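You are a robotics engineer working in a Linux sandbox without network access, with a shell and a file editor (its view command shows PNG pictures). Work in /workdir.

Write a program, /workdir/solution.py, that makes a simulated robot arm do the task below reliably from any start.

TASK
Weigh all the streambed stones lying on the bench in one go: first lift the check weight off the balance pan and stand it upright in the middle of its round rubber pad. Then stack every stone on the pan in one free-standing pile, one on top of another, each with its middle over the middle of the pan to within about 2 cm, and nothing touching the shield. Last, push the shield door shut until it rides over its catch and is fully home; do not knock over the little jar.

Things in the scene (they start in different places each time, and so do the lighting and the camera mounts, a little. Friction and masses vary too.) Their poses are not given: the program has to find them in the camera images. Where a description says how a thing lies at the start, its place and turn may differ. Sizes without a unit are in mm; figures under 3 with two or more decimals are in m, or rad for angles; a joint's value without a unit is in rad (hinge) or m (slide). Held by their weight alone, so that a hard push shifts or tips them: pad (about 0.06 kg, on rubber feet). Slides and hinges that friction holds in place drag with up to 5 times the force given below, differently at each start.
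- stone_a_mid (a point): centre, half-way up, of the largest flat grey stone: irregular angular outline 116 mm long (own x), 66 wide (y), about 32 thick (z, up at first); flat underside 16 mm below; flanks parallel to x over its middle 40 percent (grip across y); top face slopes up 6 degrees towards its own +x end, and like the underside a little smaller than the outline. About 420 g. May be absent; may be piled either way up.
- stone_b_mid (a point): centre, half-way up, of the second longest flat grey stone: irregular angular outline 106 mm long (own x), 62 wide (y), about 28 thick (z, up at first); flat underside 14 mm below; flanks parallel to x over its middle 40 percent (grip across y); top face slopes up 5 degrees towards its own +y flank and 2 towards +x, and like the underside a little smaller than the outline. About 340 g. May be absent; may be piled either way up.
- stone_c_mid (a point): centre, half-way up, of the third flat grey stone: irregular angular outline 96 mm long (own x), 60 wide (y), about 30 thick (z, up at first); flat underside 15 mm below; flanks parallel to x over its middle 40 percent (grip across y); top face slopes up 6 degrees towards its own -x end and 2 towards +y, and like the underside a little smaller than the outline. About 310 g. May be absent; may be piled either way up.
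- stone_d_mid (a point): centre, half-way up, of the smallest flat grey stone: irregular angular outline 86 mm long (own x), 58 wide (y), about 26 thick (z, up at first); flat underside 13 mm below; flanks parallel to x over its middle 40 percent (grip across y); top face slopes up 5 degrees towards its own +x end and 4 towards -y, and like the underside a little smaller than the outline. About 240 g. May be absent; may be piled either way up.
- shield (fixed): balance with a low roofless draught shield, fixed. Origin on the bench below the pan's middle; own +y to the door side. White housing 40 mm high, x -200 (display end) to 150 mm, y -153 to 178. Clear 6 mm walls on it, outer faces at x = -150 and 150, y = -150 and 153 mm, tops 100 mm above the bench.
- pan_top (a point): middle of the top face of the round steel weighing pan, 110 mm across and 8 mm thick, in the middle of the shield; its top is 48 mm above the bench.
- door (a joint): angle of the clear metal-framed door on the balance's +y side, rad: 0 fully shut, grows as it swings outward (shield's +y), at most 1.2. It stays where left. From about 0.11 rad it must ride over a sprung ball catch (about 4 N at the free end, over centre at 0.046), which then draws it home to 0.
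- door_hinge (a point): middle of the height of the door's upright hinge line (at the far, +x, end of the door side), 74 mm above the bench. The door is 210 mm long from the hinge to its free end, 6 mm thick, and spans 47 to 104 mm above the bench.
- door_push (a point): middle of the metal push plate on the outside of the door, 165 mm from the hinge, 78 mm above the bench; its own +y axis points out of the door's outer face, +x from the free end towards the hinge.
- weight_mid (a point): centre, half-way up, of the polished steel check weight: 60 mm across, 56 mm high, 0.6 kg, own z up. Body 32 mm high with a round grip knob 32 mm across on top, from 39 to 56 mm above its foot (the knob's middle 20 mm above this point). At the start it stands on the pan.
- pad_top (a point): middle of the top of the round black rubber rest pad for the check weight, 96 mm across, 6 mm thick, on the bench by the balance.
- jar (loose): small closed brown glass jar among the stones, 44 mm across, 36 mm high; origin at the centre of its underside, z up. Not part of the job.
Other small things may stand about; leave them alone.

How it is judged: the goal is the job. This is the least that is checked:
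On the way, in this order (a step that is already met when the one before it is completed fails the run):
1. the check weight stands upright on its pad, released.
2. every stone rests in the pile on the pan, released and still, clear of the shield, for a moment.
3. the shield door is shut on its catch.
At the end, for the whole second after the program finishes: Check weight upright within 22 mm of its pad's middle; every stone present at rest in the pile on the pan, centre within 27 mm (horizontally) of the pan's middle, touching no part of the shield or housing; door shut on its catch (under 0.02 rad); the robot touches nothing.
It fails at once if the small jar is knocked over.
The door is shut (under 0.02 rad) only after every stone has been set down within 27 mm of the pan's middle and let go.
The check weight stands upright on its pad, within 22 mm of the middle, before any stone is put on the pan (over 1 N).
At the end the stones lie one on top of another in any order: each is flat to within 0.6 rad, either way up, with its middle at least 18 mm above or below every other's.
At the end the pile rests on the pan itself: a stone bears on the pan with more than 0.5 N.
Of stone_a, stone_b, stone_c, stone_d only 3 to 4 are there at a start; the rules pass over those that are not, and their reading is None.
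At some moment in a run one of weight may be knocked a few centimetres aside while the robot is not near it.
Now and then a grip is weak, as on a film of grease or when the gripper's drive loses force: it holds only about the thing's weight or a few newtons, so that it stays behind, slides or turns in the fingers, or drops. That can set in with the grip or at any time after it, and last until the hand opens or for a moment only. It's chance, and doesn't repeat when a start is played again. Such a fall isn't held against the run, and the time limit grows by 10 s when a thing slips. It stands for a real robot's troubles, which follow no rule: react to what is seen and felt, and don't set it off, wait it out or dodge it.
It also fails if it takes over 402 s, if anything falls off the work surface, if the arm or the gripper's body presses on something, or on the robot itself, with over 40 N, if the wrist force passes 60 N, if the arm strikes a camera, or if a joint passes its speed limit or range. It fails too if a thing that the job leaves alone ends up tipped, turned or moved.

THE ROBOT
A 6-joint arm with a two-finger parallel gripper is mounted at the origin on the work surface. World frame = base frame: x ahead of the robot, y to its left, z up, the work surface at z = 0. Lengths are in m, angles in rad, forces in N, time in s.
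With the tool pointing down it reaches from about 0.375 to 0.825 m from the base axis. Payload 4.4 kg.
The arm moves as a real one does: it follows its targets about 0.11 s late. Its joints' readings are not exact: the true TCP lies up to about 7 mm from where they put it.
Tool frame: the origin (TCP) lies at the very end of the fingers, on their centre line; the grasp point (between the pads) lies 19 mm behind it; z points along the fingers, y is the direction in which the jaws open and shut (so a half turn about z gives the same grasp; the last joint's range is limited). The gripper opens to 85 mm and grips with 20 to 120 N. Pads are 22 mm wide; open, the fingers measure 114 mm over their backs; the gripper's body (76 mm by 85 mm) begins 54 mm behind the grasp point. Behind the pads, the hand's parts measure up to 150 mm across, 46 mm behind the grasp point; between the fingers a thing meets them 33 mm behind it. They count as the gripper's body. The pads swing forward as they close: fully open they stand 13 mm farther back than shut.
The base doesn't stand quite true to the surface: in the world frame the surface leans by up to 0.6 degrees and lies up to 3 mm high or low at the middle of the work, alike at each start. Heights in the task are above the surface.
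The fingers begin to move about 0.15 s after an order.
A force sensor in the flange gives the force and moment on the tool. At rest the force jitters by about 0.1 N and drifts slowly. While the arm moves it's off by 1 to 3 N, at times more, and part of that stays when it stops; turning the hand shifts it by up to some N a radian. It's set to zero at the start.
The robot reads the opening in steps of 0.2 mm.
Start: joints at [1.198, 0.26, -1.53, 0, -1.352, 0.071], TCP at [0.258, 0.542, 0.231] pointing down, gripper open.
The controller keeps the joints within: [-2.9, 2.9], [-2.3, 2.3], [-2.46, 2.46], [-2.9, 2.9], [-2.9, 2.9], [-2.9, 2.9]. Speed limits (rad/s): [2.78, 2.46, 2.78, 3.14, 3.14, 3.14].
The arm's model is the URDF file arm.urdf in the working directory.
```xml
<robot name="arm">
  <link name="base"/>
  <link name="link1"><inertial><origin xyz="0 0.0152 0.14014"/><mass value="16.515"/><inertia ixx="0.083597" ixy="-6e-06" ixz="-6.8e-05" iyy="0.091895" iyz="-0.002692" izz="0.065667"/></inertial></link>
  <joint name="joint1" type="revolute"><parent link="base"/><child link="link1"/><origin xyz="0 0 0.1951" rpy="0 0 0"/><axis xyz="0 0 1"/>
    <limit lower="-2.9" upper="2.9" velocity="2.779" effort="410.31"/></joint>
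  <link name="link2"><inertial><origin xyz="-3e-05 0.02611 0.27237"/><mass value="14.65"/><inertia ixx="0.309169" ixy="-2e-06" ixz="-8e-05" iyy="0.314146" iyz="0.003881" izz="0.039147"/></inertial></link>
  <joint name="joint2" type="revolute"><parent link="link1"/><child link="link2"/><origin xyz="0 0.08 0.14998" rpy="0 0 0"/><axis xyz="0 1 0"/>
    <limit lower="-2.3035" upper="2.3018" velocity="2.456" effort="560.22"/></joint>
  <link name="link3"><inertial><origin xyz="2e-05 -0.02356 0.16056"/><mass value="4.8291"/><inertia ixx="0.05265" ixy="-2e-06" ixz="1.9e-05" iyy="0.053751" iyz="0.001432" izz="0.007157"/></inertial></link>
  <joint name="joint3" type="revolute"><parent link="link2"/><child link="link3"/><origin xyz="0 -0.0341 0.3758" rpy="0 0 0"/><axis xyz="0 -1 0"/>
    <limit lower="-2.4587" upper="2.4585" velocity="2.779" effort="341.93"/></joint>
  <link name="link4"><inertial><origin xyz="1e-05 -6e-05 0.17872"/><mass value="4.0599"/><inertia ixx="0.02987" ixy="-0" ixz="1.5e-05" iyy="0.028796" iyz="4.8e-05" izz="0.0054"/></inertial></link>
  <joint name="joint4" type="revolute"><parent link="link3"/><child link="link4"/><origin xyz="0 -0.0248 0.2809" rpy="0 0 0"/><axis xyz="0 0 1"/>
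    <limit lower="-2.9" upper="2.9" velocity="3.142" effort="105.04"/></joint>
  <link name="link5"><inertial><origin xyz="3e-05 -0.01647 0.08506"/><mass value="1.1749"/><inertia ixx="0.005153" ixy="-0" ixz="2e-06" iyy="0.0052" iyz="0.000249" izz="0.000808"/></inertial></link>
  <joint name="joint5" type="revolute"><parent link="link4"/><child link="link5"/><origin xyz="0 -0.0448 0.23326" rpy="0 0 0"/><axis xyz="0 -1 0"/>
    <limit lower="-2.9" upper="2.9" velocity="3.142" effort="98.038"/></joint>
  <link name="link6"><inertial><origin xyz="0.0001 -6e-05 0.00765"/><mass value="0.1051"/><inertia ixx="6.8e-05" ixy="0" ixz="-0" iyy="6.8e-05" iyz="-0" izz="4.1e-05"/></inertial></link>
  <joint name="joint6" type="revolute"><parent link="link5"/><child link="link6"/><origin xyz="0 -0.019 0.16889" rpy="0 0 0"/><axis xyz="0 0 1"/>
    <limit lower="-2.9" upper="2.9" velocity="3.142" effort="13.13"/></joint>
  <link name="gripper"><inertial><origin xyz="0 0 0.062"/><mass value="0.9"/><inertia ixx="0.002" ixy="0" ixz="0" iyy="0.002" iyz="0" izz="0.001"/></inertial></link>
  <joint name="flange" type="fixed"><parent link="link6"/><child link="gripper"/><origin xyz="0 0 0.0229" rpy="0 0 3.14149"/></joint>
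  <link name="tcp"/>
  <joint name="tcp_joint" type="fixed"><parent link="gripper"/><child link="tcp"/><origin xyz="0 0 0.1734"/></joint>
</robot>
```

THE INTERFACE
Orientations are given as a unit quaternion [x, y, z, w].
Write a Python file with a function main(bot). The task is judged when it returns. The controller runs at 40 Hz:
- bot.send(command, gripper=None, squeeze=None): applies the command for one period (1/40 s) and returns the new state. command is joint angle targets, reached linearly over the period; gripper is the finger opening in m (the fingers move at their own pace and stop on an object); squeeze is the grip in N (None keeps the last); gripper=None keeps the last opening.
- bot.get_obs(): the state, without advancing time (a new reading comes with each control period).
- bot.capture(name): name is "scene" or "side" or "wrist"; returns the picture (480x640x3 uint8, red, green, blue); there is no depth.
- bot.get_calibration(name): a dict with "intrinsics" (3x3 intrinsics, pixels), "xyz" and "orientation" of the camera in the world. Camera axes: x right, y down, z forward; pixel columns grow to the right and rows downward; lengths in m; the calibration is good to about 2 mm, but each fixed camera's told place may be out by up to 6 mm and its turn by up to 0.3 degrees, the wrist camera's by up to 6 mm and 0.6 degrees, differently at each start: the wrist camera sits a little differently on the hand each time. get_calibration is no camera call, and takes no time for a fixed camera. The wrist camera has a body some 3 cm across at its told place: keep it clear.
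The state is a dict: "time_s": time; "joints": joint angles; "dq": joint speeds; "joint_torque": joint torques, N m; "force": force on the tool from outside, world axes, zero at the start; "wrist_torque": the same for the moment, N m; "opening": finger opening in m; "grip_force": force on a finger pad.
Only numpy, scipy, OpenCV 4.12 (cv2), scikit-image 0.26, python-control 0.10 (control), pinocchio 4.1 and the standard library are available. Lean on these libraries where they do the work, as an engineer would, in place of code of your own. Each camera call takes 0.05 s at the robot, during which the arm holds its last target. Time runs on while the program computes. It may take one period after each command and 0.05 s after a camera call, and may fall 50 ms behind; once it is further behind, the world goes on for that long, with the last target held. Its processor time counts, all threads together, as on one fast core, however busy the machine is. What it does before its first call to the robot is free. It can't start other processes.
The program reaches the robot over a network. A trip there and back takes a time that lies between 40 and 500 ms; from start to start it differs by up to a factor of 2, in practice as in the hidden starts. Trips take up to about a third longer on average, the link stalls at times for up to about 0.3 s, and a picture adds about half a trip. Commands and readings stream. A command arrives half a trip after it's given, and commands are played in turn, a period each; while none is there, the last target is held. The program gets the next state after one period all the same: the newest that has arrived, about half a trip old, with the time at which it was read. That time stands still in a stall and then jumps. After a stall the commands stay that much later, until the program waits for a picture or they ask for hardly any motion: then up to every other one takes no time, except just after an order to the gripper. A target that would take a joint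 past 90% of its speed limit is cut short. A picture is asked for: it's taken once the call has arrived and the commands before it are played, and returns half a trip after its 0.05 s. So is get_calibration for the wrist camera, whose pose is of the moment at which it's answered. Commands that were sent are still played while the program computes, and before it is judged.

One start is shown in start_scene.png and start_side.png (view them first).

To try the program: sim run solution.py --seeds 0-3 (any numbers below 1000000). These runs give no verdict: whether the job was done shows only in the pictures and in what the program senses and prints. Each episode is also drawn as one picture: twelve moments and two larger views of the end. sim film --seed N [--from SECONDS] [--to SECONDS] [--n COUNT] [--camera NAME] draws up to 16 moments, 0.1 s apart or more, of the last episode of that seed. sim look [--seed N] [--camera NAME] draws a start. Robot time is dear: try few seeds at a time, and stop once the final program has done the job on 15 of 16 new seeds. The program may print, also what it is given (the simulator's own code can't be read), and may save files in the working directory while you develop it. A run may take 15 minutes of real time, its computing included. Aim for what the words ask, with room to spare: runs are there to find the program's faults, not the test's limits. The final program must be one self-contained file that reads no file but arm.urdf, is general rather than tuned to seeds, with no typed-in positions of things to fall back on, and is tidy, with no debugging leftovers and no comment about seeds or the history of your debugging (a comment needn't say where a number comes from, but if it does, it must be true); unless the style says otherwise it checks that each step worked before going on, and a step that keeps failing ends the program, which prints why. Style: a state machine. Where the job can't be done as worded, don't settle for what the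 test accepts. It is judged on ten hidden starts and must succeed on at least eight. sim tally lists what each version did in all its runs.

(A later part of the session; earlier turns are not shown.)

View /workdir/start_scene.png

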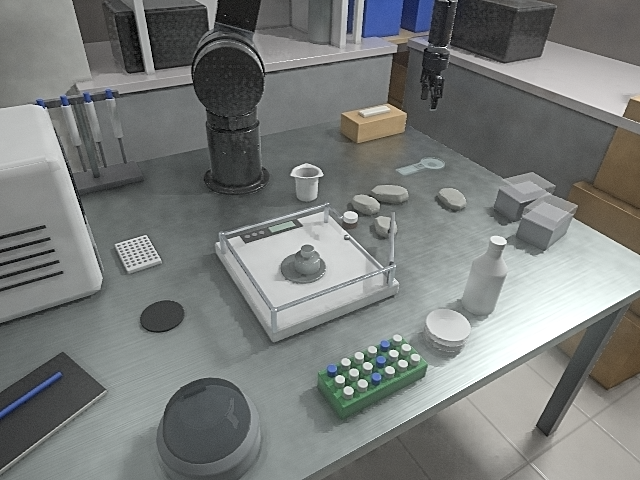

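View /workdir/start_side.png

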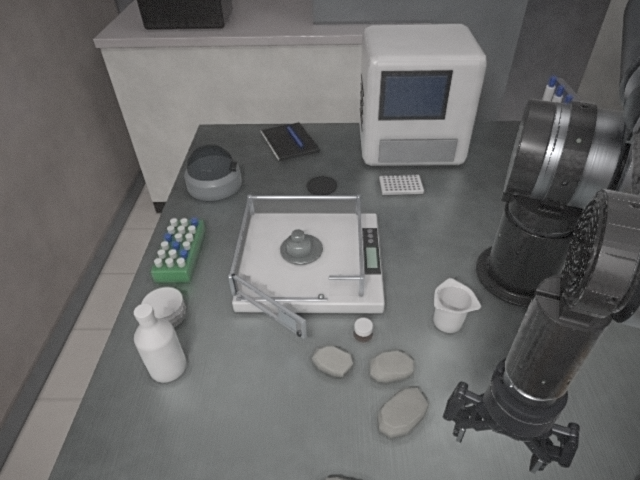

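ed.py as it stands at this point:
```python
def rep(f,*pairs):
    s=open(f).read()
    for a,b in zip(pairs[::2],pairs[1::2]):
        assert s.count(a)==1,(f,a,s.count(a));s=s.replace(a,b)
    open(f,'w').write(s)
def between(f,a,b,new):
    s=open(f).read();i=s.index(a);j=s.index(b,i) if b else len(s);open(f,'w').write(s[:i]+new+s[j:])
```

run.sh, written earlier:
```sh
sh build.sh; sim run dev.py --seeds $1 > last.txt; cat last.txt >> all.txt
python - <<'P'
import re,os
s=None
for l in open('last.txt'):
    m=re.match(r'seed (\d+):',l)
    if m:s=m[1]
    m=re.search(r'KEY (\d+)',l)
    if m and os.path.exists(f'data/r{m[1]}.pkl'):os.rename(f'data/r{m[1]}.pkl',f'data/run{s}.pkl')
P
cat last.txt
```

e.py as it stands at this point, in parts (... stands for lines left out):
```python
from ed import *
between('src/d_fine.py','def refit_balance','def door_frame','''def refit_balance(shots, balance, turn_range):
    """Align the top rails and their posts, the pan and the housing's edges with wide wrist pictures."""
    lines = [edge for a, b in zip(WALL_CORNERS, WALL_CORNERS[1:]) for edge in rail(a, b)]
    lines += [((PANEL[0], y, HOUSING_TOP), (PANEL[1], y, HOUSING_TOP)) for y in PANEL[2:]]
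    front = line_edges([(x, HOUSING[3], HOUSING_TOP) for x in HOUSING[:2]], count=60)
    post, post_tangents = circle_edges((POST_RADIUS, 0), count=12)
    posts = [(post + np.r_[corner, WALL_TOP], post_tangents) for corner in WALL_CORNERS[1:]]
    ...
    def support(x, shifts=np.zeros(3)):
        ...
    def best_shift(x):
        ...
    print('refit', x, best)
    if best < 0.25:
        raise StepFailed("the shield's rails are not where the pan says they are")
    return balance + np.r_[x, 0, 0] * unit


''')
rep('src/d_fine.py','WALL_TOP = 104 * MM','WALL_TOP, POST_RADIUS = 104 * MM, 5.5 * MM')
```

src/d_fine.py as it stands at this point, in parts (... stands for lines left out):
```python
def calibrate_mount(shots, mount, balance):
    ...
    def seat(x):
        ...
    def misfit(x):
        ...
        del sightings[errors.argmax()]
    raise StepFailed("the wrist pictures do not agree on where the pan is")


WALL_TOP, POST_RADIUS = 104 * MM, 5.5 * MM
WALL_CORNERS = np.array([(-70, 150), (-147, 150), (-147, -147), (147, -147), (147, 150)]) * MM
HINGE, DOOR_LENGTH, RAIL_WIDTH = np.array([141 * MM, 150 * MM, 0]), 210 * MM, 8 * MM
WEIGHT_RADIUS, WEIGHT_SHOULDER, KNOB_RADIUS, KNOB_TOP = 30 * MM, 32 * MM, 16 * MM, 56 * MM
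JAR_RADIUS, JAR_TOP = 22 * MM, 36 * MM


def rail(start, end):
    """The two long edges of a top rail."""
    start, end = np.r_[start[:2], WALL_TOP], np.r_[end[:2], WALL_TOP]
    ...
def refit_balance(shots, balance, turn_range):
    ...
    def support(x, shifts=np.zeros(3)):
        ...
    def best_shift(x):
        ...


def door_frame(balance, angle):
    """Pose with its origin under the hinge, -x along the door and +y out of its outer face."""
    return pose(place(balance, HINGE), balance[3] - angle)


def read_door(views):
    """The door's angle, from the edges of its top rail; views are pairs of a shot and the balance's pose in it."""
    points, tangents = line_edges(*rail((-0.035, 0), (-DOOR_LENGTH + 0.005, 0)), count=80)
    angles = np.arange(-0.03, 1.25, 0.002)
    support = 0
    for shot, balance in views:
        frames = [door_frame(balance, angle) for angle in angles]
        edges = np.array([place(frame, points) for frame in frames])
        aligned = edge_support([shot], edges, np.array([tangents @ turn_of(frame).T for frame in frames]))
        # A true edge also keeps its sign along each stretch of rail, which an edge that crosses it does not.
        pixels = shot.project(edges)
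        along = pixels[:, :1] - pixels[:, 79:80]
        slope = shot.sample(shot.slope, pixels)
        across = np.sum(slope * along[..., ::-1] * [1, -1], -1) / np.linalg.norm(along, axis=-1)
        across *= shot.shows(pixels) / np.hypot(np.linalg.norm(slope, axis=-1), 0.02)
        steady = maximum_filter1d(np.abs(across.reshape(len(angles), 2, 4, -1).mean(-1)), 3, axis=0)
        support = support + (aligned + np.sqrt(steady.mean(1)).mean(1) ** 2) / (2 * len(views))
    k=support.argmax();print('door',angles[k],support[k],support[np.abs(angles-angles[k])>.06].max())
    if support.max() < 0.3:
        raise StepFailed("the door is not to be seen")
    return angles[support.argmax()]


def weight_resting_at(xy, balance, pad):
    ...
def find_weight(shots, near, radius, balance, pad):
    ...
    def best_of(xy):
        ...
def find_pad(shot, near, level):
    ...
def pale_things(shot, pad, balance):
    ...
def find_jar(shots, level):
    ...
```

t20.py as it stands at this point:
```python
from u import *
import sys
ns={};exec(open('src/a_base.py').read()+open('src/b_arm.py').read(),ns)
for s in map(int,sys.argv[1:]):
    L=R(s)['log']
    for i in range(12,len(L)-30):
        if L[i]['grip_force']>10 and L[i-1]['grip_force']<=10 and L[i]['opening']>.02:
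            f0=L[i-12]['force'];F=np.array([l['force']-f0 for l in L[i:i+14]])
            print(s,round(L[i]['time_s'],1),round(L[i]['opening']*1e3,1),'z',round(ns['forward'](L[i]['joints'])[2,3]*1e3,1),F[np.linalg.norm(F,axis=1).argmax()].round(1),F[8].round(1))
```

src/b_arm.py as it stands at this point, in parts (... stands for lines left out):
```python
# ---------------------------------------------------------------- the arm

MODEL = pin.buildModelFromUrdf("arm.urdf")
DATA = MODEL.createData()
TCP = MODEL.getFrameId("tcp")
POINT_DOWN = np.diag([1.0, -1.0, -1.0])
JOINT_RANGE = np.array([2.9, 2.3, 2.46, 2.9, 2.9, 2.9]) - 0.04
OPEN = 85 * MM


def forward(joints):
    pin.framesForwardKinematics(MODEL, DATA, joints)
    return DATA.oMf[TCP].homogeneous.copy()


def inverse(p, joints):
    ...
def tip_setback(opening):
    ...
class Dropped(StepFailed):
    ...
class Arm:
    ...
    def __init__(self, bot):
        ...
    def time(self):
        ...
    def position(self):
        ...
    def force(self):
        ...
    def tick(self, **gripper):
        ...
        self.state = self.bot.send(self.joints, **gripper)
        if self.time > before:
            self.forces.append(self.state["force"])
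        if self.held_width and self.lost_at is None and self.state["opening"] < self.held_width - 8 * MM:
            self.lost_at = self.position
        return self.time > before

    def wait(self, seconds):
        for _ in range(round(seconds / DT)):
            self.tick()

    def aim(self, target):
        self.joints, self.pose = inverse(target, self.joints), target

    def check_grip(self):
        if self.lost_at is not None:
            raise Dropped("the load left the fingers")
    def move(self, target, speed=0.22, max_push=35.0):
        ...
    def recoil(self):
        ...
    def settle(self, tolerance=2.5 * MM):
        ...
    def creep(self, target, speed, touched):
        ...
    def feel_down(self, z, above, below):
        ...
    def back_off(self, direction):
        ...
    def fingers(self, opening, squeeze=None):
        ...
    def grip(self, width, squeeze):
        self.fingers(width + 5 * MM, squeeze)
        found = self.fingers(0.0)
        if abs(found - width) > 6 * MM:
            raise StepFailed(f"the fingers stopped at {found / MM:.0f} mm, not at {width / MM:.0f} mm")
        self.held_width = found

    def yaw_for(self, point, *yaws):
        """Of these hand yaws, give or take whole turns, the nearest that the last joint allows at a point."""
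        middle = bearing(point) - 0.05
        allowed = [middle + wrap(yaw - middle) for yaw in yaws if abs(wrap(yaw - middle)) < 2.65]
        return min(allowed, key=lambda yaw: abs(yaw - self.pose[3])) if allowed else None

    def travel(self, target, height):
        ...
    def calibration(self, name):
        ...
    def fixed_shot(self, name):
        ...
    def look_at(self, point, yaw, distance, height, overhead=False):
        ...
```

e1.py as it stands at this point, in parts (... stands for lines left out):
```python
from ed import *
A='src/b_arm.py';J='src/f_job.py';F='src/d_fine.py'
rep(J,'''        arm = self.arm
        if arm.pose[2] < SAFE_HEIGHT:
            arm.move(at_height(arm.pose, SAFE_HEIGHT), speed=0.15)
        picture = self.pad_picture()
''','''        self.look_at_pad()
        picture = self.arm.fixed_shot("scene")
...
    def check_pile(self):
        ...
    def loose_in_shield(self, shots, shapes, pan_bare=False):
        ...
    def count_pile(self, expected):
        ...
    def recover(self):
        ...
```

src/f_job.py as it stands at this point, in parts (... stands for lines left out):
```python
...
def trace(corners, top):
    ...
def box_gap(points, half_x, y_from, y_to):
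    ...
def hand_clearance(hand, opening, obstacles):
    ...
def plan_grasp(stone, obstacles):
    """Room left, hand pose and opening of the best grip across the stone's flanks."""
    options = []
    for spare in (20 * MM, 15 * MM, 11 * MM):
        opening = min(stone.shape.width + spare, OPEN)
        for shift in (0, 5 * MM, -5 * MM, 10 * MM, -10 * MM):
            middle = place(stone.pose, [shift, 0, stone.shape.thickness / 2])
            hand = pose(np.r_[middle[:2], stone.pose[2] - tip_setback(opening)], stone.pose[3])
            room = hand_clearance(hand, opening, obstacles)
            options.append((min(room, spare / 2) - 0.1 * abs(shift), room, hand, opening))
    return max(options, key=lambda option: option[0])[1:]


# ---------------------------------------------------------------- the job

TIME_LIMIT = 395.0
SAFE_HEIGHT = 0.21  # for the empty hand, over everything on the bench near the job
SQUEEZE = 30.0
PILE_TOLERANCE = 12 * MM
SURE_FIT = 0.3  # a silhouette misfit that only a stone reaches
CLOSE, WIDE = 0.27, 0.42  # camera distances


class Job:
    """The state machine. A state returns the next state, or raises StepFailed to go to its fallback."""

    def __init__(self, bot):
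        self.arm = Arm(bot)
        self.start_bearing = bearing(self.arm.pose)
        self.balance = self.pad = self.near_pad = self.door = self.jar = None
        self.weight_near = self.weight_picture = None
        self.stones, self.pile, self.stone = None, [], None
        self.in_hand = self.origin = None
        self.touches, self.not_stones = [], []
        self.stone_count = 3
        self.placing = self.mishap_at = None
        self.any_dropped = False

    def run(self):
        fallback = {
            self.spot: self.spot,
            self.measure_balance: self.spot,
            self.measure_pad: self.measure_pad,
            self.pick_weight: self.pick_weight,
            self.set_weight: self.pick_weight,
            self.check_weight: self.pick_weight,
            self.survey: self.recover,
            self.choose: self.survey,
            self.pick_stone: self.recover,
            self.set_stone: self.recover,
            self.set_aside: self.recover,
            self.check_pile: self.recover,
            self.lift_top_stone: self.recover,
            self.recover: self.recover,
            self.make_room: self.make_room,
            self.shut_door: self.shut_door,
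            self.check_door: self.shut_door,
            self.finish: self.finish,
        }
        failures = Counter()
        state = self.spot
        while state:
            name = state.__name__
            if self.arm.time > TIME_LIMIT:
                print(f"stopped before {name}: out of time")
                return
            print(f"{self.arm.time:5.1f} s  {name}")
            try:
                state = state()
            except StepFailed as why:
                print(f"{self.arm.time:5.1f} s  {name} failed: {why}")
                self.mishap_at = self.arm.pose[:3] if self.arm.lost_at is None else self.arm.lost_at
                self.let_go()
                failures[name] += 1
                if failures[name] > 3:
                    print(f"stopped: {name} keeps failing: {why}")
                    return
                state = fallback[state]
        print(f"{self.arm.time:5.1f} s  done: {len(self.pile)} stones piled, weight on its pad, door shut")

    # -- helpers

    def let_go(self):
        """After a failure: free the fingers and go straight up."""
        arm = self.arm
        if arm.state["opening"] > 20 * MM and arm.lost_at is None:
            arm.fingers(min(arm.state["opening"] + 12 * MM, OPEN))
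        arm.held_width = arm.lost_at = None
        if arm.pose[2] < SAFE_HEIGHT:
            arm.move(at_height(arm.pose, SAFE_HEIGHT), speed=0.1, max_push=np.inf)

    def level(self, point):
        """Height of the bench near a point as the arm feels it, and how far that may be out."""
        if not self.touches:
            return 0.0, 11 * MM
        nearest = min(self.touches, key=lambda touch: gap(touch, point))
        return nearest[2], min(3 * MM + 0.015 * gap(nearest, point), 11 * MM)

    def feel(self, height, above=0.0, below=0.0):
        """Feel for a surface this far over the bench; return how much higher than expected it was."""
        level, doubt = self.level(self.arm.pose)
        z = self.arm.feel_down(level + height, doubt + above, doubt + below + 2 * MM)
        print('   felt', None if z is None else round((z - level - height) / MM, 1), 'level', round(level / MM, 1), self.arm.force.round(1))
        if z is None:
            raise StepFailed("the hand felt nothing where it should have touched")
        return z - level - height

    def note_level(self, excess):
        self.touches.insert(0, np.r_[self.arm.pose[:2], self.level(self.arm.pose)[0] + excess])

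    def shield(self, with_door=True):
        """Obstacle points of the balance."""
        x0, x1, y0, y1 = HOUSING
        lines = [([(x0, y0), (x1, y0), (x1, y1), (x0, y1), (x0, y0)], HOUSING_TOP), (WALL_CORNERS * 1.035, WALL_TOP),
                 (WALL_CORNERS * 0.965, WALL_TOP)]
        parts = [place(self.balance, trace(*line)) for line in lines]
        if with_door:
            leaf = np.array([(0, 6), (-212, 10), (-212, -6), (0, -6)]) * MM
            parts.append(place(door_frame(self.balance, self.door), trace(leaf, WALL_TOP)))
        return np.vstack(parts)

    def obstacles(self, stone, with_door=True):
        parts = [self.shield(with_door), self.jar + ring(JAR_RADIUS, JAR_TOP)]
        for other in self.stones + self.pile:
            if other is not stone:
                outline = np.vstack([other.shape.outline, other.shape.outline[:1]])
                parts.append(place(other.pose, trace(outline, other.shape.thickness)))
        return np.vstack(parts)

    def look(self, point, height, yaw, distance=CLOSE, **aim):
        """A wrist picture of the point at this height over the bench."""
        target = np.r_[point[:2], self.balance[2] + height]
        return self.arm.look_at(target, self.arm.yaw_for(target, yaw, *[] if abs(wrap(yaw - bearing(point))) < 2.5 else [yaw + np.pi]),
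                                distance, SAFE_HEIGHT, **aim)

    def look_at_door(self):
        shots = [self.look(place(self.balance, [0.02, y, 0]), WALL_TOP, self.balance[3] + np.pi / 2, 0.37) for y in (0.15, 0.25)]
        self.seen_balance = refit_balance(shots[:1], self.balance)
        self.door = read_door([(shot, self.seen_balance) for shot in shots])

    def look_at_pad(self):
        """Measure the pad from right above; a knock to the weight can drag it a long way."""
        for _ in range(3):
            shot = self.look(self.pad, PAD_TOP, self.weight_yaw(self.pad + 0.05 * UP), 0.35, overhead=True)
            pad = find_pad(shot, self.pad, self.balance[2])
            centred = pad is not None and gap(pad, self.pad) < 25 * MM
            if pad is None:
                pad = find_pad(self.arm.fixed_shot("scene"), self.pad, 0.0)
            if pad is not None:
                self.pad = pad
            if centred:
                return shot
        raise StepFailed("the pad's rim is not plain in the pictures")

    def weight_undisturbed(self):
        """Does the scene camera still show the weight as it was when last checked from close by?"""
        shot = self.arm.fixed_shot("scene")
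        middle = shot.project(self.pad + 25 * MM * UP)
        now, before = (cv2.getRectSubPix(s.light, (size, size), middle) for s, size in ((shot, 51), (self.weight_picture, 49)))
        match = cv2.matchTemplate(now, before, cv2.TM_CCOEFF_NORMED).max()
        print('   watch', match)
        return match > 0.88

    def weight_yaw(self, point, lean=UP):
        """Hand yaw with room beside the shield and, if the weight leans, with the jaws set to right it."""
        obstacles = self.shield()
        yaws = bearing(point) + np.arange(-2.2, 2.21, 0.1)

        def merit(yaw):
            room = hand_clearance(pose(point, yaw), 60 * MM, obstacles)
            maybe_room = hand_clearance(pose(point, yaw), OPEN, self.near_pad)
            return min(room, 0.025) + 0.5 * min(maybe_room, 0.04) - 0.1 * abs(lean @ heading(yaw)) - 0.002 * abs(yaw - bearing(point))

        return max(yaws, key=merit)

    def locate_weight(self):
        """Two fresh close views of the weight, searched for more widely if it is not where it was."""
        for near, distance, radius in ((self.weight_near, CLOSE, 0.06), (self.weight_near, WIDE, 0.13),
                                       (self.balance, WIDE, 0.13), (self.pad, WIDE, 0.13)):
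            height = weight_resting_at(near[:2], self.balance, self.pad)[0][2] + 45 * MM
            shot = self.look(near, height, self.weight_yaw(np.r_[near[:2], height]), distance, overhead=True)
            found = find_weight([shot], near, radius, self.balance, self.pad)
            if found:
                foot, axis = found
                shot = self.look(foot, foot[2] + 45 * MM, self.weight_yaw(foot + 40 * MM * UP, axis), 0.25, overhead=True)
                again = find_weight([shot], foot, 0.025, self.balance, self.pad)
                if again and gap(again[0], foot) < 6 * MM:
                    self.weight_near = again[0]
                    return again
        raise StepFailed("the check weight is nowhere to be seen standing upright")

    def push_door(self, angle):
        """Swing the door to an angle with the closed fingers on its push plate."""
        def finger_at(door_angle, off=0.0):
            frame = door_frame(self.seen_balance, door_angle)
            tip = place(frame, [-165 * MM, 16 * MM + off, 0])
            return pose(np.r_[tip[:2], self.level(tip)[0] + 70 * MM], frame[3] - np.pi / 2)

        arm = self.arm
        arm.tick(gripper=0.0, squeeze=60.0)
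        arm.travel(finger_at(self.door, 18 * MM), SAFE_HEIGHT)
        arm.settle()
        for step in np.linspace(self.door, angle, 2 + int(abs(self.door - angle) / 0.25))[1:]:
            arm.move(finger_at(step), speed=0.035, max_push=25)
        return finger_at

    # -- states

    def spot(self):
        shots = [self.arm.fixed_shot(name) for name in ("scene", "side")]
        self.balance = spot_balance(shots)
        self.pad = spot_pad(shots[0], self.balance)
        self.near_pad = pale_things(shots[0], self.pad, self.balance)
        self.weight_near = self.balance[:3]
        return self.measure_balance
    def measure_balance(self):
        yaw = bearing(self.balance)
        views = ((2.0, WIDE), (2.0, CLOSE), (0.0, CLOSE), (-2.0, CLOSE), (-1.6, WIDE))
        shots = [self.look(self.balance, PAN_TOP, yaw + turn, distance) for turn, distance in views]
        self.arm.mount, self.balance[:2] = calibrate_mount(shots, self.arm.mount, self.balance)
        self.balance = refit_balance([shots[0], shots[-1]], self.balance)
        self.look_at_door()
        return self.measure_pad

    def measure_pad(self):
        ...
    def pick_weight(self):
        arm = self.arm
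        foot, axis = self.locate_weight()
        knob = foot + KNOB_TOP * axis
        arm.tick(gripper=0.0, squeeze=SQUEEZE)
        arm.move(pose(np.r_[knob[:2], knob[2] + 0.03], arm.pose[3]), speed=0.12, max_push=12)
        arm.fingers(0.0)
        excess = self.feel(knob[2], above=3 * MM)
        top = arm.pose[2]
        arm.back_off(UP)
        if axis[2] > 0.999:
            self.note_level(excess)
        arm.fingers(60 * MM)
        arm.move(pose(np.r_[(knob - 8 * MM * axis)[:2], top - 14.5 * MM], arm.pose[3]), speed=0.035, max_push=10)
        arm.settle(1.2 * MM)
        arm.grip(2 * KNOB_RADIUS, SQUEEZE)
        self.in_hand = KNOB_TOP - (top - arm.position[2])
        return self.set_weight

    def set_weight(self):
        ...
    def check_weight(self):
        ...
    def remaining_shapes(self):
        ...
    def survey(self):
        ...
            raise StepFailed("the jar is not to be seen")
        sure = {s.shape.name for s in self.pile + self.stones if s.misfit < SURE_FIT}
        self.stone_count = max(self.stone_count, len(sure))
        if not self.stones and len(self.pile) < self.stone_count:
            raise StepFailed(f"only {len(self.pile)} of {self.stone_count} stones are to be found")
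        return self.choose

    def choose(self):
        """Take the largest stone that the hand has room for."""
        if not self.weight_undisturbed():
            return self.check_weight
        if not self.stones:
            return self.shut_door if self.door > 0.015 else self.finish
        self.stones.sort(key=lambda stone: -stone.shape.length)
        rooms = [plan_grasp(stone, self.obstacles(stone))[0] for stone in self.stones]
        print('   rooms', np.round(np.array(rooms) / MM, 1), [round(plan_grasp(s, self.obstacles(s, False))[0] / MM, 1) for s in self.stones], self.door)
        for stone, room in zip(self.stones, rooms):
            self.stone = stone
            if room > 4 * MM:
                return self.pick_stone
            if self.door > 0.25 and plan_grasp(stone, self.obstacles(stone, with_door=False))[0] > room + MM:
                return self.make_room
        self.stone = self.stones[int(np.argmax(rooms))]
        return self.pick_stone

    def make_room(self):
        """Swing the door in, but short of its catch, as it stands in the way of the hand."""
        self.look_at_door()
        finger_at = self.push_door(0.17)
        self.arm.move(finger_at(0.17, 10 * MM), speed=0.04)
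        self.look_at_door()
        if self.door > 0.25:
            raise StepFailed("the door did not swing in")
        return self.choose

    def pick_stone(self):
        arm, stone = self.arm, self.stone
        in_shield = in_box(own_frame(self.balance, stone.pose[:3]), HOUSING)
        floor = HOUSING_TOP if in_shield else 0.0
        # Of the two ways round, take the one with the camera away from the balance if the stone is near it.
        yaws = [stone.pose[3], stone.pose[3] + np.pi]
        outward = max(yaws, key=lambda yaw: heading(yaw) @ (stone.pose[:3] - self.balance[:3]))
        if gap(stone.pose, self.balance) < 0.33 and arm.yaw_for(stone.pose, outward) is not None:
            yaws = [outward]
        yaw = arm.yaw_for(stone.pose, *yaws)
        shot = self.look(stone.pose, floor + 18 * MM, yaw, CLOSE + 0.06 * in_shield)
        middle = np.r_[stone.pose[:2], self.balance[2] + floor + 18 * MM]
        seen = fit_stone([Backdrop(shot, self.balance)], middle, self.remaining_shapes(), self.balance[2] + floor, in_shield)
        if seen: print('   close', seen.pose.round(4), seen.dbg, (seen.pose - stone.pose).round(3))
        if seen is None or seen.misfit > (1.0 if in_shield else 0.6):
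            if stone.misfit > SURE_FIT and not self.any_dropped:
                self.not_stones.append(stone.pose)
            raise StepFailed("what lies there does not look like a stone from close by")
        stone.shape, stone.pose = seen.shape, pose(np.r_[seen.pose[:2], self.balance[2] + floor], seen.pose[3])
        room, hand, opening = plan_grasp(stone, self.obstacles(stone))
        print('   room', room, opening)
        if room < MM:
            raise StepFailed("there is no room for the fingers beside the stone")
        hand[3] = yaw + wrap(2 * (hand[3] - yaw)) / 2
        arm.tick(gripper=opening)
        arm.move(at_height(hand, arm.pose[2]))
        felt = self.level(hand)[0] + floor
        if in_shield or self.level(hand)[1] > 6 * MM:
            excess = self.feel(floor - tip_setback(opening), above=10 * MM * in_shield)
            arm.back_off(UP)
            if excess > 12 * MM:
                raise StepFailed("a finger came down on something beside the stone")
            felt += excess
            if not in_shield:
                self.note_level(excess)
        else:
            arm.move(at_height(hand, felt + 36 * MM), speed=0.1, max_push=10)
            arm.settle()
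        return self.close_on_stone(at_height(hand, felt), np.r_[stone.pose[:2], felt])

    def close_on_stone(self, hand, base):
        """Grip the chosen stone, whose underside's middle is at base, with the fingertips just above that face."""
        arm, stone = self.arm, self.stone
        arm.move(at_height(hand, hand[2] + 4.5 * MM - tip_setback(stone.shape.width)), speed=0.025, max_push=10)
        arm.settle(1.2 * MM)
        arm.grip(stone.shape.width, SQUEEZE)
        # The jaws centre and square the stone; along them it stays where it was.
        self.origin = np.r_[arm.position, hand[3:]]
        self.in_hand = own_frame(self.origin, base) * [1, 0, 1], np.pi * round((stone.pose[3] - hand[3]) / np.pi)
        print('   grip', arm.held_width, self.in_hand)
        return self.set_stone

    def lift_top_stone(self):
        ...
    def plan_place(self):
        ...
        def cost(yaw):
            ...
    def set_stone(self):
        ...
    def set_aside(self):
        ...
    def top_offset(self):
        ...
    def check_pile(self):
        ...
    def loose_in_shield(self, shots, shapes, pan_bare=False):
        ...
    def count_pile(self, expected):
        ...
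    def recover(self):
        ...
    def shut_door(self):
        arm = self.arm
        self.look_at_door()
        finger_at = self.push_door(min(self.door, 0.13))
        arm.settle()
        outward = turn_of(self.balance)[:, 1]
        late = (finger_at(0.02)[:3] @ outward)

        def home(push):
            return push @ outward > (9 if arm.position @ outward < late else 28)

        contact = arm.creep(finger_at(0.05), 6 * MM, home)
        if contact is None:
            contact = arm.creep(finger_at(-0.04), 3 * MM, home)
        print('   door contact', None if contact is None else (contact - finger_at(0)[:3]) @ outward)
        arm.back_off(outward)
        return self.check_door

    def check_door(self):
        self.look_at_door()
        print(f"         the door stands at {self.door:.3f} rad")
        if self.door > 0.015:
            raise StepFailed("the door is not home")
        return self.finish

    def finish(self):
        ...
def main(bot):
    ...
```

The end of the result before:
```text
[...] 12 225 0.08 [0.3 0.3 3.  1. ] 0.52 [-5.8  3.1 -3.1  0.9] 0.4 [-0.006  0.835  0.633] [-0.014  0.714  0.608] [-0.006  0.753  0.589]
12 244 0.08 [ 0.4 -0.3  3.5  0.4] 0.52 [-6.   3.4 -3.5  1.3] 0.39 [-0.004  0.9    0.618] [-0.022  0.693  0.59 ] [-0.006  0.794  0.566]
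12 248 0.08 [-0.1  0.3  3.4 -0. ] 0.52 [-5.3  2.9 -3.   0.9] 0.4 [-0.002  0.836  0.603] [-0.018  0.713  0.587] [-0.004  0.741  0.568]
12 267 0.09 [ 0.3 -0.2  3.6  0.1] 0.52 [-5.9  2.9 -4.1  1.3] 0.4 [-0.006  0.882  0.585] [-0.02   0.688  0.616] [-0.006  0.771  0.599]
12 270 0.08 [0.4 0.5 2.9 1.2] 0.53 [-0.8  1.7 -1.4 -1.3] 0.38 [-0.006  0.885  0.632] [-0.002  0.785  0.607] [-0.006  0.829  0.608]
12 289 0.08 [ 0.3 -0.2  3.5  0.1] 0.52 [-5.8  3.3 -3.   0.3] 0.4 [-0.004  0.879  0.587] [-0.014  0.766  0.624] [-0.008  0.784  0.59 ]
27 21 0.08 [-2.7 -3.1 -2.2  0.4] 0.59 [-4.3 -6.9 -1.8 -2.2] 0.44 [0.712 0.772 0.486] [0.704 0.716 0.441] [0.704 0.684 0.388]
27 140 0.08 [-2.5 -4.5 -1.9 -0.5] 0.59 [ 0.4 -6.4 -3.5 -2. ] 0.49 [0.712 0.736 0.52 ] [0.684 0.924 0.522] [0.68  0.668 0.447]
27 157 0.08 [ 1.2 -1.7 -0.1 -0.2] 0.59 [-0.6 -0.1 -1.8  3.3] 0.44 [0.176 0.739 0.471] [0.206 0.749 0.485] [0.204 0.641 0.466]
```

```bash
cd /workdir && cat > e.py <<'E'
from ed import *
rep('src/d_fine.py',
'''def read_door(views):
    """The door's angle, from the edges of its top rail; views are pairs of a shot and the balance's pose in it."""''',
'''def read_door(shots, balance):
    """The door's angle, from the edges of its top rail."""''',
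'''    support = 0
    for shot, balance in views:
        frames = [door_frame(balance, angle) for angle in angles]
        edges = np.array([place(frame, points) for frame in frames])
        aligned = edge_support([shot], edges, np.array([tangents @ turn_of(frame).T for frame in frames]))
''','''    frames = [door_frame(balance, angle) for angle in angles]
    edges = np.array([place(frame, points) for frame in frames])
    tangents = np.array([tangents @ turn_of(frame).T for frame in frames])
    support = 0
    for shot in shots:
        aligned = edge_support([shot], edges, tangents)
''','(2 * len(views))','(2 * len(shots))')
rep('src/b_arm.py','''    def wait(self, seconds):
        for _ in range(round(seconds / DT)):
            self.tick()

''','','''        self.held_width = found
''','''        self.held_width = found

    def lift(self):
        """Raise a thing just gripped. The pads have pressed it down as they closed, so the force says nothing yet."""
        self.move(at_height(self.pose, self.pose[2] + 12 * MM), speed=0.06, max_push=np.inf)
        self.tick(squeeze=CARRY_SQUEEZE)
        self.settle(6 * MM)
''','OPEN = 85 * MM\n','OPEN = 85 * MM\nCARRY_SQUEEZE = 35.0\n')
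rep('src/f_job.py',
'''    options = []
    for spare''','''    overhead = own_frame(stone.pose, obstacles[obstacles[:, 2] > stone.pose[2] + 0.06])
    room_to_rise = box_gap(overhead, stone.shape.length / 2, -1, stone.shape.width / 2)
    options = []
    for spare''',
'room = hand_clearance(hand, opening, obstacles)\n            options','room = min(hand_clearance(hand, opening, obstacles), room_to_rise)\n            options',
'SQUEEZE = 30.0\n','''WEIGHT_SQUEEZE, STONE_SQUEEZE = 30.0, 20.0
DOOR_AJAR = 0.13  # just short of the catch
ENOUGH_ROOM = 4 * MM
''',
'self.door = self.jar = None','self.jar = None\n        self.seen_balance = self.door_wanted = None\n        self.door = np.inf',
'''    def shield(self, with_door=True):
        """Obstacle points of the balance."""''','''    def shield(self, door):
        """Obstacle points of the balance with its door at an angle."""''',
'''        parts = [place(self.balance, trace(*line)) for line in lines]
        if with_door:
            leaf = np.array([(0, 6), (-212, 10), (-212, -6), (0, -6)]) * MM
            parts.append(place(door_frame(self.balance, self.door), trace(leaf, WALL_TOP)))
        return np.vstack(parts)

    def obstacles(self, stone, with_door=True):
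        parts = [self.shield(with_door), ''','''        leaf = place(door_frame(self.balance, door), trace(DOOR_OUTLINE, WALL_TOP))
        return np.vstack([leaf] + [place(self.balance, trace(*line)) for line in lines])

    def obstacles(self, stone, door):
        parts = [self.shield(door), ''',
'''        return np.vstack(parts)

    def look(''','''        return np.vstack(parts)

    def room(self, stone, door):
        return plan_grasp(stone, self.obstacles(stone, door))[0]

    def look(''',
'obstacles = self.shield()','obstacles = self.shield(self.door)',
'self.balance = refit_balance([shots[0], shots[-1]], self.balance)','self.balance = refit_balance([shots[0], shots[-1]], self.balance, 0.13)',
'squeeze=SQUEEZE)','squeeze=WEIGHT_SQUEEZE)','KNOB_RADIUS, SQUEEZE)','KNOB_RADIUS, WEIGHT_SQUEEZE)','width, SQUEEZE)','width, STONE_SQUEEZE)',
'''        return self.set_weight
''','''        arm.lift()
        return self.set_weight
''','''        print('   grip', arm.held_width, self.in_hand)
''','''        arm.lift()
''','plan_grasp(stone, self.obstacles(stone))\n        print','plan_grasp(stone, self.obstacles(stone, self.door))\n        print',
'''        finger_at = self.push_door(min(self.door, 0.13))
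''','''        finger_at = self.push_door(min(self.door, DOOR_AJAR))
''')
rep('src/d_fine.py','WEIGHT_RADIUS, WEIGHT_SHOULDER, KNOB','DOOR_OUTLINE = np.array([(0, 6), (-212, 10), (-212, -6), (0, -6)]) * MM\nWEIGHT_RADIUS, WEIGHT_SHOULDER, KNOB')
between('src/f_job.py','    def look_at_door','    def look_at_pad','''    def look_at_door(self):
        """Measure the door from above the doorway, and from farther out too if it may be wide open."""
        spots = [place(self.balance, [0.02, y, 0]) for y in ((0.15, 0.25) if self.door > 0.3 else (0.15,))]
        shots = [self.look(spot, WALL_TOP, self.balance[3] + np.pi / 2, 0.37) for spot in spots]
        self.seen_balance = refit_balance(shots[:1], self.balance, 0.03)
        self.door = read_door(shots, self.seen_balance)

''')
between('src/f_job.py','    def push_door','    # -- states','''    def push_door(self, angle):
        """Swing the door to an angle with the closed fingers, on its push plate or behind it."""
        side = 1 if angle <= self.door else -1

        def finger_at(door_angle, off=0.0):
            frame = door_frame(self.seen_balance, door_angle)
            tip = place(frame, [-165 * MM, side * (14.5 * MM + off) + 1.5 * MM, 0])
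            return pose(np.r_[tip[:2], self.level(tip)[0] + 70 * MM], frame[3] - np.pi / 2)

        arm = self.arm
        arm.tick(gripper=0.0, squeeze=60.0)
        arm.travel(finger_at(self.door, 18 * MM), SAFE_HEIGHT)
        arm.settle()
        for step in np.linspace(self.door, angle, 2 + int(abs(self.door - angle) / 0.25))[1:]:
            arm.move(finger_at(step), speed=0.035, max_push=25)
        self.door = angle
        return finger_at

''')
between('src/f_job.py','    def choose','    def pick_stone','''    def choose(self):
        """Take the largest stone that the hand has room for, if need be by swinging the door out of its way."""
        if not self.weight_undisturbed():
            return self.check_weight
        if not self.stones:
            return self.shut_door if self.door > DOOR_HOME else self.finish
        self.stones.sort(key=lambda stone: -stone.shape.length)
        rooms = {stone: self.room(stone, self.door) for stone in self.stones}
        print('   rooms', np.round(np.array(list(rooms.values())) / MM, 1), self.door)
        free = [stone for stone in self.stones if rooms[stone] > ENOUGH_ROOM]
        for self.stone in self.stones:
            if self.stone in free:
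                return self.pick_stone
            door = max(np.linspace(DOOR_AJAR, 1.1, 8), key=lambda a: min(self.room(self.stone, a), 6 * MM) - MM * a)
            if abs(door - self.door) > 0.06 and self.room(self.stone, door) > max(rooms[self.stone] + MM, 0):
                shut_out = [stone for stone in free if self.room(stone, door) < ENOUGH_ROOM + 2 * MM]
                if shut_out:
                    self.stone = shut_out[0]
                    return self.pick_stone
                self.door_wanted = door
                return self.make_room
        self.stone = max(rooms, key=rooms.get)
        return self.pick_stone

    def make_room(self):
        self.look_at_door()
        finger_at = self.push_door(self.door_wanted)
        self.arm.move(finger_at(self.door_wanted, 10 * MM), speed=0.04)
        self.look_at_door()
        if abs(self.door - self.door_wanted) > 0.06:
            raise StepFailed("the door did not swing out of the way")
        return self.choose

''')
rep('src/f_job.py','DOOR_AJAR = 0.13  # just short of the catch','DOOR_AJAR, DOOR_HOME = 0.13, 0.015  # just short of the catch, and shut','if self.door > 0.015:','if self.door > DOOR_HOME:','if room < MM:','if room < -2 * MM:')
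E
python e.py && sh run.sh 6,27,8 && python t20.py 6 27 8
```

```text
undefined set() unused {None}
seed 6: ran (231.31 s, 5.92 s of it while the program computed)
  peaks (forces smoothed over 0.04 s; joint_speed as a share of its limit): {'wrist_N': 24.23, 'joint_speed': 0.68}
  printed:
      0.0 s  spot
      0.0 s  measure_balance
       pan 0.75   pan 0.71   pan 0.67   pan 0.68   pan 0.59calib [-0.6991  1.5725  0.3986  9.8927 -4.8123 -0.6777 -5.139  -0.532 ] [0.8217 0.7935 0.5477 0.6295 0.8665]
    door 0.4680000000000004 0.754952416642184 0.4114643970386024
     22.9 s  measure_pad
       pad [ 0.4748 -0.428   0.0006] 0.9124181870830045 0.3
     26.9 s  pick_weight
    weight [ 0.4379 -0.114 ] 0.646671931128736 0.3112834354495338
    weight [ 0.4389 -0.1165] 0.6349110758084675 0.30157310653673314
       felt -2.5 level 0.0 [ 2.4 -5.4  0.4]
     45.1 s  set_weight
       felt -0.8 level -2.5 [ 1.6 -7.4 -5.1]
     58.3 s  check_weight
       pad [ 0.4746 -0.4282  0.0006] 0.946219243490105 0.3
       pad [ 0.4746 -0.4282  0.0006] 0.944549047736785 0.3
    weight [ 0.4741 -0.4277] 0.7624310220795221 0.38605812732565076
             the weight stands 1 mm from the pad's middle
     61.9 s  survey
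       cand [ 0.527  0.094 -0.001 -0.152  0.     0.   ] ([('c', 0.07), ('b', 0.55), ('c', 0.56)], [64])
       cand [ 0.831  0.147 -0.006 -1.465  0.     0.   ] ([('d', 0.75), ('c', 0.86), ('d', 1.0)], [41])
       cand [ 0.587  0.221 -0.003  3.971  0.     0.   ] ([('b', 0.15), ('b', 0.59), ('a', 0.81)], [64])
       cand [0.614 0.353 0.004 3.969 0.    0.   ] ([('a', 0.35), ('a', 0.62), ('b', 1.5)], [64])
       cand [ 0.483  0.42   0.001 -0.108  0.     0.   ] ([('d', 0.25), ('d', 0.69), ('c', 0.75)], [64])
    jar [0.4182 0.1465 0.    ] 0.5973496157683081 3
             stones still to pile: c, b, a, d
       rooms [ 47.7  38.  -10.5  72.5] 0.4680000000000004
     73.1 s  pick_stone
       close [0.616  0.3547 0.002  4.0168 0.     0.    ] ([('a', 0.19), ('a', 0.58), ('b', 1.37)], [64]) [ 0.002  0.001 -0.002  0.048  0.     0.   ]
       room 0.03990716629373976 0.085
       felt 3.9 level -2.5 [ 1.1 -0.5  0.2]
     88.2 s  set_stone
       felt 0.5 level -2.5 [ 1.2 -0.4 -3.4]
    102.5 s  check_pile
       top a [-0.001   0.0025  0.     -0.02    0.      0.    ] 0.6370458167302945
       cand [ 0.444 -0.159  0.047  4.007  0.043 -0.035] ([('a', 0.13), ('a', 0.43), ('a', 0.63)], [64])
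       cand [ 0.339 -0.035  0.05   3.658 -0.007  0.059] ([('a', 2.1), ('a', 2.15), ('b', 2.79)], [43])
             stone a lies 3 mm from the pan's middle
       rooms [ 85.7 -10.5 140.8] 0.4680000000000004
    105.2 s  pick_stone
       close [0.5869 0.222  0.0007 3.9724 0.     0.    ] ([('b', 0.16), ('b', 0.62), ('c', 0.92)], [64]) [-0.     0.001  0.003  0.001  0.     0.   ]
       room 0.0777860230834356 0.082
    116.1 s  set_stone
       felt 1.2 level -2.5 [-5.7 -0.8 -3. ]
    128.4 s  check_pile
       top b [-0.001  -0.0005  0.0001  0.      0.      0.    ] 0.7464827787730112
       cand [ 0.481 -0.183  0.039  0.165 -0.056 -0.064] ([('b', 1.37), ('c', 1.4), ('d', 1.4)], [45])
       cand [ 0.443 -0.16   0.052  3.976 -0.033 -0.015] ([('a', 2.37), ('a', 2.42), ('b', 2.89)], [64])
             stone b lies 1 mm from the pan's middle
       rooms [-10.5 205.4] 0.4680000000000004
    130.8 s  make_room
    door 0.4720000000000004 0.6878174659834578 0.3922428525862204
    door 0.14600000000000016 0.8265528762151632 0.4450245339916999
       rooms [ 13.8 205.4] 0.14600000000000016
    149.0 s  pick_stone
       close [ 0.5275  0.0932  0.0001 -0.154   0.      0.    ] ([('c', 0.08), ('c', 0.58), ('d', 1.19)], [64]) [ 0.    -0.001  0.001 -0.002  0.     0.   ]
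       room 0.012929168322946737 0.08
       felt 2.3 level -2.5 [ 2.9 -5.2  0.3]
    163.2 s  set_stone
       felt 0.0 level -2.5 [ 1.3 -8.  -3.4]
    175.4 s  check_pile
       top c [-0.001   0.001  -0.0001 -0.02    0.      0.    ] 0.710517015130832
       cand [ 0.534 -0.183  0.033  2.22  -0.03  -0.044] ([('c', 1.97), ('d', 2.04), ('d', 2.08)], [53])
       cand [ 0.551  0.002  0.031 -0.181 -0.465  0.151] ([('d', 1.72), ('b', 2.03), ('d', 2.04)], [53])
             stone c lies 1 mm from the pan's middle
       rooms [205.4] 0.14600000000000016
    177.9 s  pick_stone
       close [ 0.4837  0.4198  0.0034 -0.102   0.      0.    ] ([('d', 0.18), ('d', 0.65)], [64]) [ 0.001 -0.001  0.002  0.006  0.     0.   ]
       room 0.19526721056444543 0.077
    189.5 s  set_stone
       felt 0.8 level -2.5 [ 3.  -4.2 -2. ]
    202.7 s  check_pile
       top d [-0.0015 -0.0005  0.     -0.      0.      0.    ] 0.6676612327773455
       cand [ 0.526 -0.18   0.027 -1.627 -0.114 -0.005] ([('d', 1.86), ('d', 1.99), ('c', 2.05)], [48])
       cand [ 0.457 -0.159  0.029 -1.676 -0.097 -0.052] ([('a', 1.22), ('a', 1.35), ('b', 1.35)], [52])
       cand [ 0.382 -0.017  0.035  3.154  0.044  0.054] ([('c', 1.94), ('a', 1.95), ('b', 1.95)], [38])
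       cand [ 0.52   0.008  0.023 -0.101 -0.029  0.008] ([('d', 2.29), ('b', 2.29), ('d', 2.35)], [47])
       cand [ 0.493  0.012  0.026 -0.102 -0.013  0.049] ([('d', 2.64), ('b', 2.65), ('d', 2.66)], [51])
             stone d lies 2 mm from the pan's middle
    205.1 s  shut_door
    door 0.14600000000000016 0.8163618219600464 0.44472034529024707
       door contact -0.0038272221517962357
    222.9 s  check_door
    door -0.00799999999999998 0.851707482654481 0.5581015077892026
             the door stands at -0.008 rad
    227.9 s  finish
    228.5 s  done: 4 stones piled, weight on its pad, door shut
seed 27: ran (219.96 s, 5.78 s of it while the program computed)
  peaks (forces smoothed over 0.04 s; joint_speed as a share of its limit): {'wrist_N': 31.45, 'joint_speed': 0.68}
  printed:
      0.0 s  spot
      0.0 s  measure_balance
       pan 0.77   pan 0.67   pan 0.65   pan 0.7   pan 0.79calib [ -2.2829  -0.0577  -0.0009  -2.4961 -10.2763  -0.9241  -2.0191  -7.937 ] [0.9294 0.4903 1.1886 0.5041 0.4
    door 0.6740000000000006 0.7418226090589733 0.36900833236753006
     22.7 s  measure_pad
       pad [ 0.4637 -0.5252 -0.0011] 0.9069162255666973 0.3
     27.9 s  pick_weight
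    weight [ 0.5525 -0.0544] 0.5802266944062365 0.2984391857626955
    weight [ 0.5525 -0.0549] 0.57140981722011 0.30247209120238566
       felt -1.4 level 0.0 [-3.7 -1.9  1.9]
     47.5 s  set_weight
       felt -2.6 level -1.4 [-4.4 -2.1 -5.3]
     62.5 s  check_weight
       pad [ 0.4639 -0.5253 -0.0011] 0.9435538327733095 0.3
       pad [ 0.4639 -0.5252 -0.0011] 0.93745925210477 0.3
    weight [ 0.4639 -0.5247] 0.7946261601115503 0.37297007193681553
             the weight stands 1 mm from the pad's middle
     66.3 s  survey
       cand [ 0.44   0.214 -0.009  3.343  0.     0.   ] ([('d', 0.3), ('d', 0.74), ('c', 1.11)], [64])
       cand [ 0.574  0.224 -0.007  2.236  0.     0.   ] ([('b', 0.05), ('b', 0.55), ('c', 0.69)], [64])
       cand [ 0.635  0.317 -0.009 -1.419  0.     0.   ] ([('a', 0.17), ('a', 0.45), ('b', 1.0)], [64])
       cand [ 0.693  0.211 -0.008  0.945  0.     0.   ] ([('b', 3.2), ('d', 3.25), ('c', 3.26)], [49])
       cand [ 0.697  0.198 -0.008  4.364  0.     0.   ] ([('d', 2.6), ('c', 2.78), ('b', 2.97)], [48])
    jar [0.3029 0.2911 0.    ] 0.7274849209145905 5
             stones still to pile: d, b, a
       rooms [ 28.  -19.7  -8.1] 0.6740000000000006
     77.6 s  pick_stone
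       close [ 0.6321  0.319  -0.0035 -1.3848  0.      0.    ] ([('a', 0.1), ('a', 0.48), ('b', 1.09)], [64]) [-0.003  0.002  0.006  0.034  0.     0.   ]
       room 0.02783169458136988 0.085
       felt 2.7 level -1.4 [0.  2.2 0.6]
     93.3 s  set_stone
       felt 0.5 level -1.4 [ 0.   2.5 -4.5]
    106.8 s  check_pile
       top a [ 0.0015  0.001   0.     -0.      0.      0.    ] 0.6609865604146105
       cand [ 0.558 -0.048  0.048 -1.383 -0.007  0.005] ([('a', 0.55), ('a', 0.77), ('a', 1.05)], [64])
             stone a lies 2 mm from the pan's middle
       rooms [-19.7  -8.1] 0.6740000000000006
    109.7 s  make_room
    door 0.6720000000000006 0.7665454023531786 0.3764920701091272
    door 0.13600000000000015 0.7452929324928306 0.5352122651969153
       rooms [35.1 19.3] 0.13600000000000015
    129.2 s  pick_stone
       close [ 0.5752  0.2242 -0.0037  2.2368  0.      0.    ] ([('b', 0.06), ('b', 0.52), ('c', 0.68)], [64]) [0.001 0.    0.004 0.001 0.    0.   ]
       room 0.035245080164903846 0.082
    139.5 s  set_stone
       felt 1.3 level -1.4 [-1.5 -1.4 -2.5]
    151.4 s  check_pile
       top b [ 0.      0.0015 -0.0002  0.02    0.      0.    ] 0.7212550752339243
       cand [ 0.556 -0.05   0.051  0.513 -0.014  0.007] ([('a', 3.21), ('a', 3.35), ('b', 3.68)], [64])
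       cand [ 0.51  -0.055  0.04  -0.58  -0.024  0.061] ([('c', 1.6), ('b', 1.66), ('d', 1.77)], [48])
             stone b lies 1 mm from the pan's middle
       rooms [19.3] 0.13600000000000015
    153.8 s  pick_stone
       close [ 0.4411  0.213  -0.0053  3.3533  0.      0.    ] ([('d', 0.06), ('d', 0.54), ('c', 0.65)], [64]) [ 0.002 -0.001  0.004  0.01   0.     0.   ]
       room 0.018298980341481696 0.077
       felt -1.4 level 1.3 [-2.6 -1.8 -0. ]
    169.7 s  set_stone
       felt 0.1 level -1.4 [-4.9 -1.7 -2.2]
    181.6 s  check_pile
       top d [-0.001   0.0005 -0.      0.      0.      0.    ] 0.7105156707378785
       cand [0.652 0.138 0.024 0.016 0.018 0.066] ([('d', 2.54), ('b', 2.71), ('c', 2.72)], [62])
             stone d lies 1 mm from the pan's middle
    184.2 s  survey
       cand [ 0.604  0.328 -0.006  4.54   0.     0.   ] ([('c', 1.96), ('c', 2.19)], [41])
    jar [0.3037 0.2912 0.    ] 0.6981880563674988 4
             stones still to pile: none
    193.8 s  shut_door
    door 0.14000000000000015 0.7174883170154491 0.5439083207657474
       door contact -0.0029290550401061505
    211.5 s  check_door
    door -0.00799999999999998 0.853190026098187 0.6700206508921434
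             the door stands at -0.008 rad
    216.4 s  finish
    217.0 s  done: 3 stones piled, weight on its pad, door shut
seed 8: ran (219.9 s, 5.48 s of it while the program computed)
  peaks (forces smoothed over 0.04 s; joint_speed as a share of its limit): {'wrist_N': 25.11, 'joint_speed': 0.68}
  printed:
      0.0 s  spot
      0.0 s  measure_balance
       pan 0.77   pan 0.74   pan 0.7   pan 0.7   pan 0.76calib [  0.343   -0.7847  -0.5311   4.5302  -0.2875  -0.0993 -13.618   -2.1283] [0.8759 0.5558 0.0179 0.5143 0.95
    door 0.49600000000000044 0.7322474707967299 0.3764598954280868
     23.0 s  measure_pad
       pad [ 0.5073 -0.4463  0.0008] 0.9030002071256712 0.3
     27.1 s  pick_weight
    weight [ 0.4914 -0.0686] 0.5709423841724871 0.261114935750438
    weight [ 0.4909 -0.0691] 0.5965336745622384 0.2784495775106142
       felt -1.8 level 0.0 [-2.6  7.5  0.1]
     45.9 s  set_weight
       felt -1.4 level -1.8 [-0.3 10.3 -6. ]
     60.0 s  check_weight
       pad [ 0.506  -0.4454  0.0008] 0.9063307290088058 0.3
       pad [ 0.5058 -0.4454  0.0008] 0.9458309330807617 0.3
    weight [ 0.5088 -0.4474] 0.8168926460424685 0.3376452052087599
             the weight stands 4 mm from the pad's middle
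     63.9 s  survey
       cand [ 0.516  0.17  -0.004  0.349  0.     0.   ] ([('a', 0.21), ('a', 0.6), ('b', 1.29)], [64])
       cand [ 0.46   0.26  -0.004 -0.066  0.     0.   ] ([('d', 0.06), ('d', 0.56), ('c', 0.92)], [64])
       cand [ 0.491  0.153 -0.006 -1.908  0.     0.   ] ([('c', 1.56), ('c', 1.6), ('d', 1.69)], [36])
       cand [ 0.769  0.376 -0.007  0.231  0.     0.   ] ([('b', 1.29), ('b', 1.3), ('d', 1.31)], [45])
       cand [ 0.547  0.454 -0.005  4.004  0.     0.   ] ([('b', 0.23), ('b', 0.57), ('c', 0.72)], [64])
    jar [0.3916 0.1914 0.    ] 0.6319747150329676 3
             stones still to pile: a, d, b
       rooms [-16.4 154.5  19.9] 0.49600000000000044
     74.6 s  make_room
    door 0.49400000000000044 0.7229202280757675 0.3896309154699539
    door 0.14000000000000015 0.723551211104879 0.4508321769149378
       rooms [ 14.2 154.5  19.9] 0.14000000000000015
     94.3 s  pick_stone
       close [0.5138 0.1689 0.0003 0.3401 0.     0.    ] ([('a', 0.09), ('a', 0.48), ('b', 1.12)], [64]) [-0.002 -0.001  0.004 -0.009  0.     0.   ]
       room 0.013925451569502903 0.085
       felt 1.9 level -1.8 [-3.1  4.3  0.4]
    108.3 s  set_stone
       felt -0.3 level -1.8 [-2.6  4.3 -3. ]
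    122.4 s  check_pile
       top a [ 0.0015 -0.0005  0.     -0.      0.      0.    ] 0.6677757128098595
       cand [ 0.475 -0.092  0.047  0.362  0.003  0.058] ([('a', 0.82), ('a', 1.02), ('b', 1.23)], [64])
             stone a lies 2 mm from the pan's middle
       rooms [154.5  23.2] 0.14000000000000015
    125.2 s  pick_stone
       close [ 0.5423  0.4526 -0.0021  4.0068  0.      0.    ] ([('b', 0.13), ('b', 0.62), ('c', 0.8)], [64]) [-0.005 -0.001  0.003  0.003  0.     0.   ]
       room 0.15146691605199808 0.082
       felt 1.4 level 0.1 [-1.   1.2  0.2]
    140.9 s  set_stone
       felt 0.0 level -1.8 [-0.2 10.7 -3.1]
    154.4 s  check_pile
       top b [-0.001  -0.001  -0.0001 -0.02    0.      0.    ] 0.800896227162339
       cand [ 0.599  0.06   0.03  -0.316  0.058 -0.056] ([('b', 2.86), ('d', 2.9), ('c', 2.92)], [57])
             stone b lies 1 mm from the pan's middle
       rooms [23.2] 0.14000000000000015
    156.9 s  pick_stone
       close [ 0.4584  0.2611 -0.     -0.0703  0.      0.    ] ([('d', 0.09), ('d', 0.59), ('c', 0.66)], [64]) [-0.002  0.001  0.004 -0.005  0.     0.   ]
       room 0.021544764920040017 0.077
    167.6 s  set_stone
       felt 0.0 level -1.8 [ 4.  12.5 -2.5]
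    180.0 s  check_pile
       top d [-0.001  -0.0015 -0.     -0.      0.      0.    ] 0.6622679460213139
             stone d lies 2 mm from the pan's middle
    182.5 s  survey
       cand [ 0.758  0.372 -0.005  0.246  0.     0.   ] ([('c', 1.18), ('c', 1.51)], [46])
    jar [0.3908 0.1913 0.    ] 0.6218976293339055 3
             stones still to pile: none
    193.1 s  shut_door
    door 0.13600000000000015 0.688431040702278 0.4893596525700379
       door contact -0.003991801080056105
    211.3 s  check_door
    door -0.005999999999999978 0.7700834130890546 0.6062562026965723
             the door stands at -0.006 rad
    216.3 s  finish
    216.9 s  done: 3 stones piled, weight on its pad, door shut
3 run
6 43.6 31.1 z 87.3 [-2.5 -4.1 24.2] [-2.6 -3.8 24. ]
6 84.1 85.0 z -11.7 [-1.2  0.9 22.4] [-1.   0.9 21.9]
6 86.9 65.7 z -0.9 [-0.7  1.2 23.5] [-0.7  2.  22.8]
6 114.7 61.6 z 0.5 [-6.5  3.4 27.7] [ 0.2 -0.8 17.7]
6 162.0 59.6 z -1.0 [-2.   7.8 28.6] [2.7 0.6 4.5]
6 188.2 57.6 z 1.6 [ 0.6  0.2 18.2] [ 0.5 -0.2 14.6]
27 46.1 31.1 z 88.3 [-1.3  0.1 20.8] [-1.8 -0.4 19.4]
27 89.3 85.0 z -11.8 [-2.8 -0.2 26.2] [-2.8 -0.2 26.2]
27 92.1 65.7 z -1.2 [-6.1 -0.1 24.7] [-4.2  1.  17.8]
27 138.2 61.6 z 0.4 [ 1.7  1.5 12.4] [ 1.6  1.2 11. ]
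27 168.5 57.6 z -0.5 [-3.7 -2.2 13. ] [-0.6  0.  -3.1]
8 44.6 30.5 z 87.9 [-3.8  1.4 19.9] [-0.1  4.2 14.6]
8 107.1 65.7 z -2.1 [-2.5 -0.6  9.2] [-0.2 -0.3 -3.4]
8 139.7 61.6 z 0.1 [-10.9   4.2  25.7] [-2.3  2.3 13.2]
8 166.4 57.6 z 0.3 [-0.3  1.8 14.6] [ 0.3  1.6 14.4]
```

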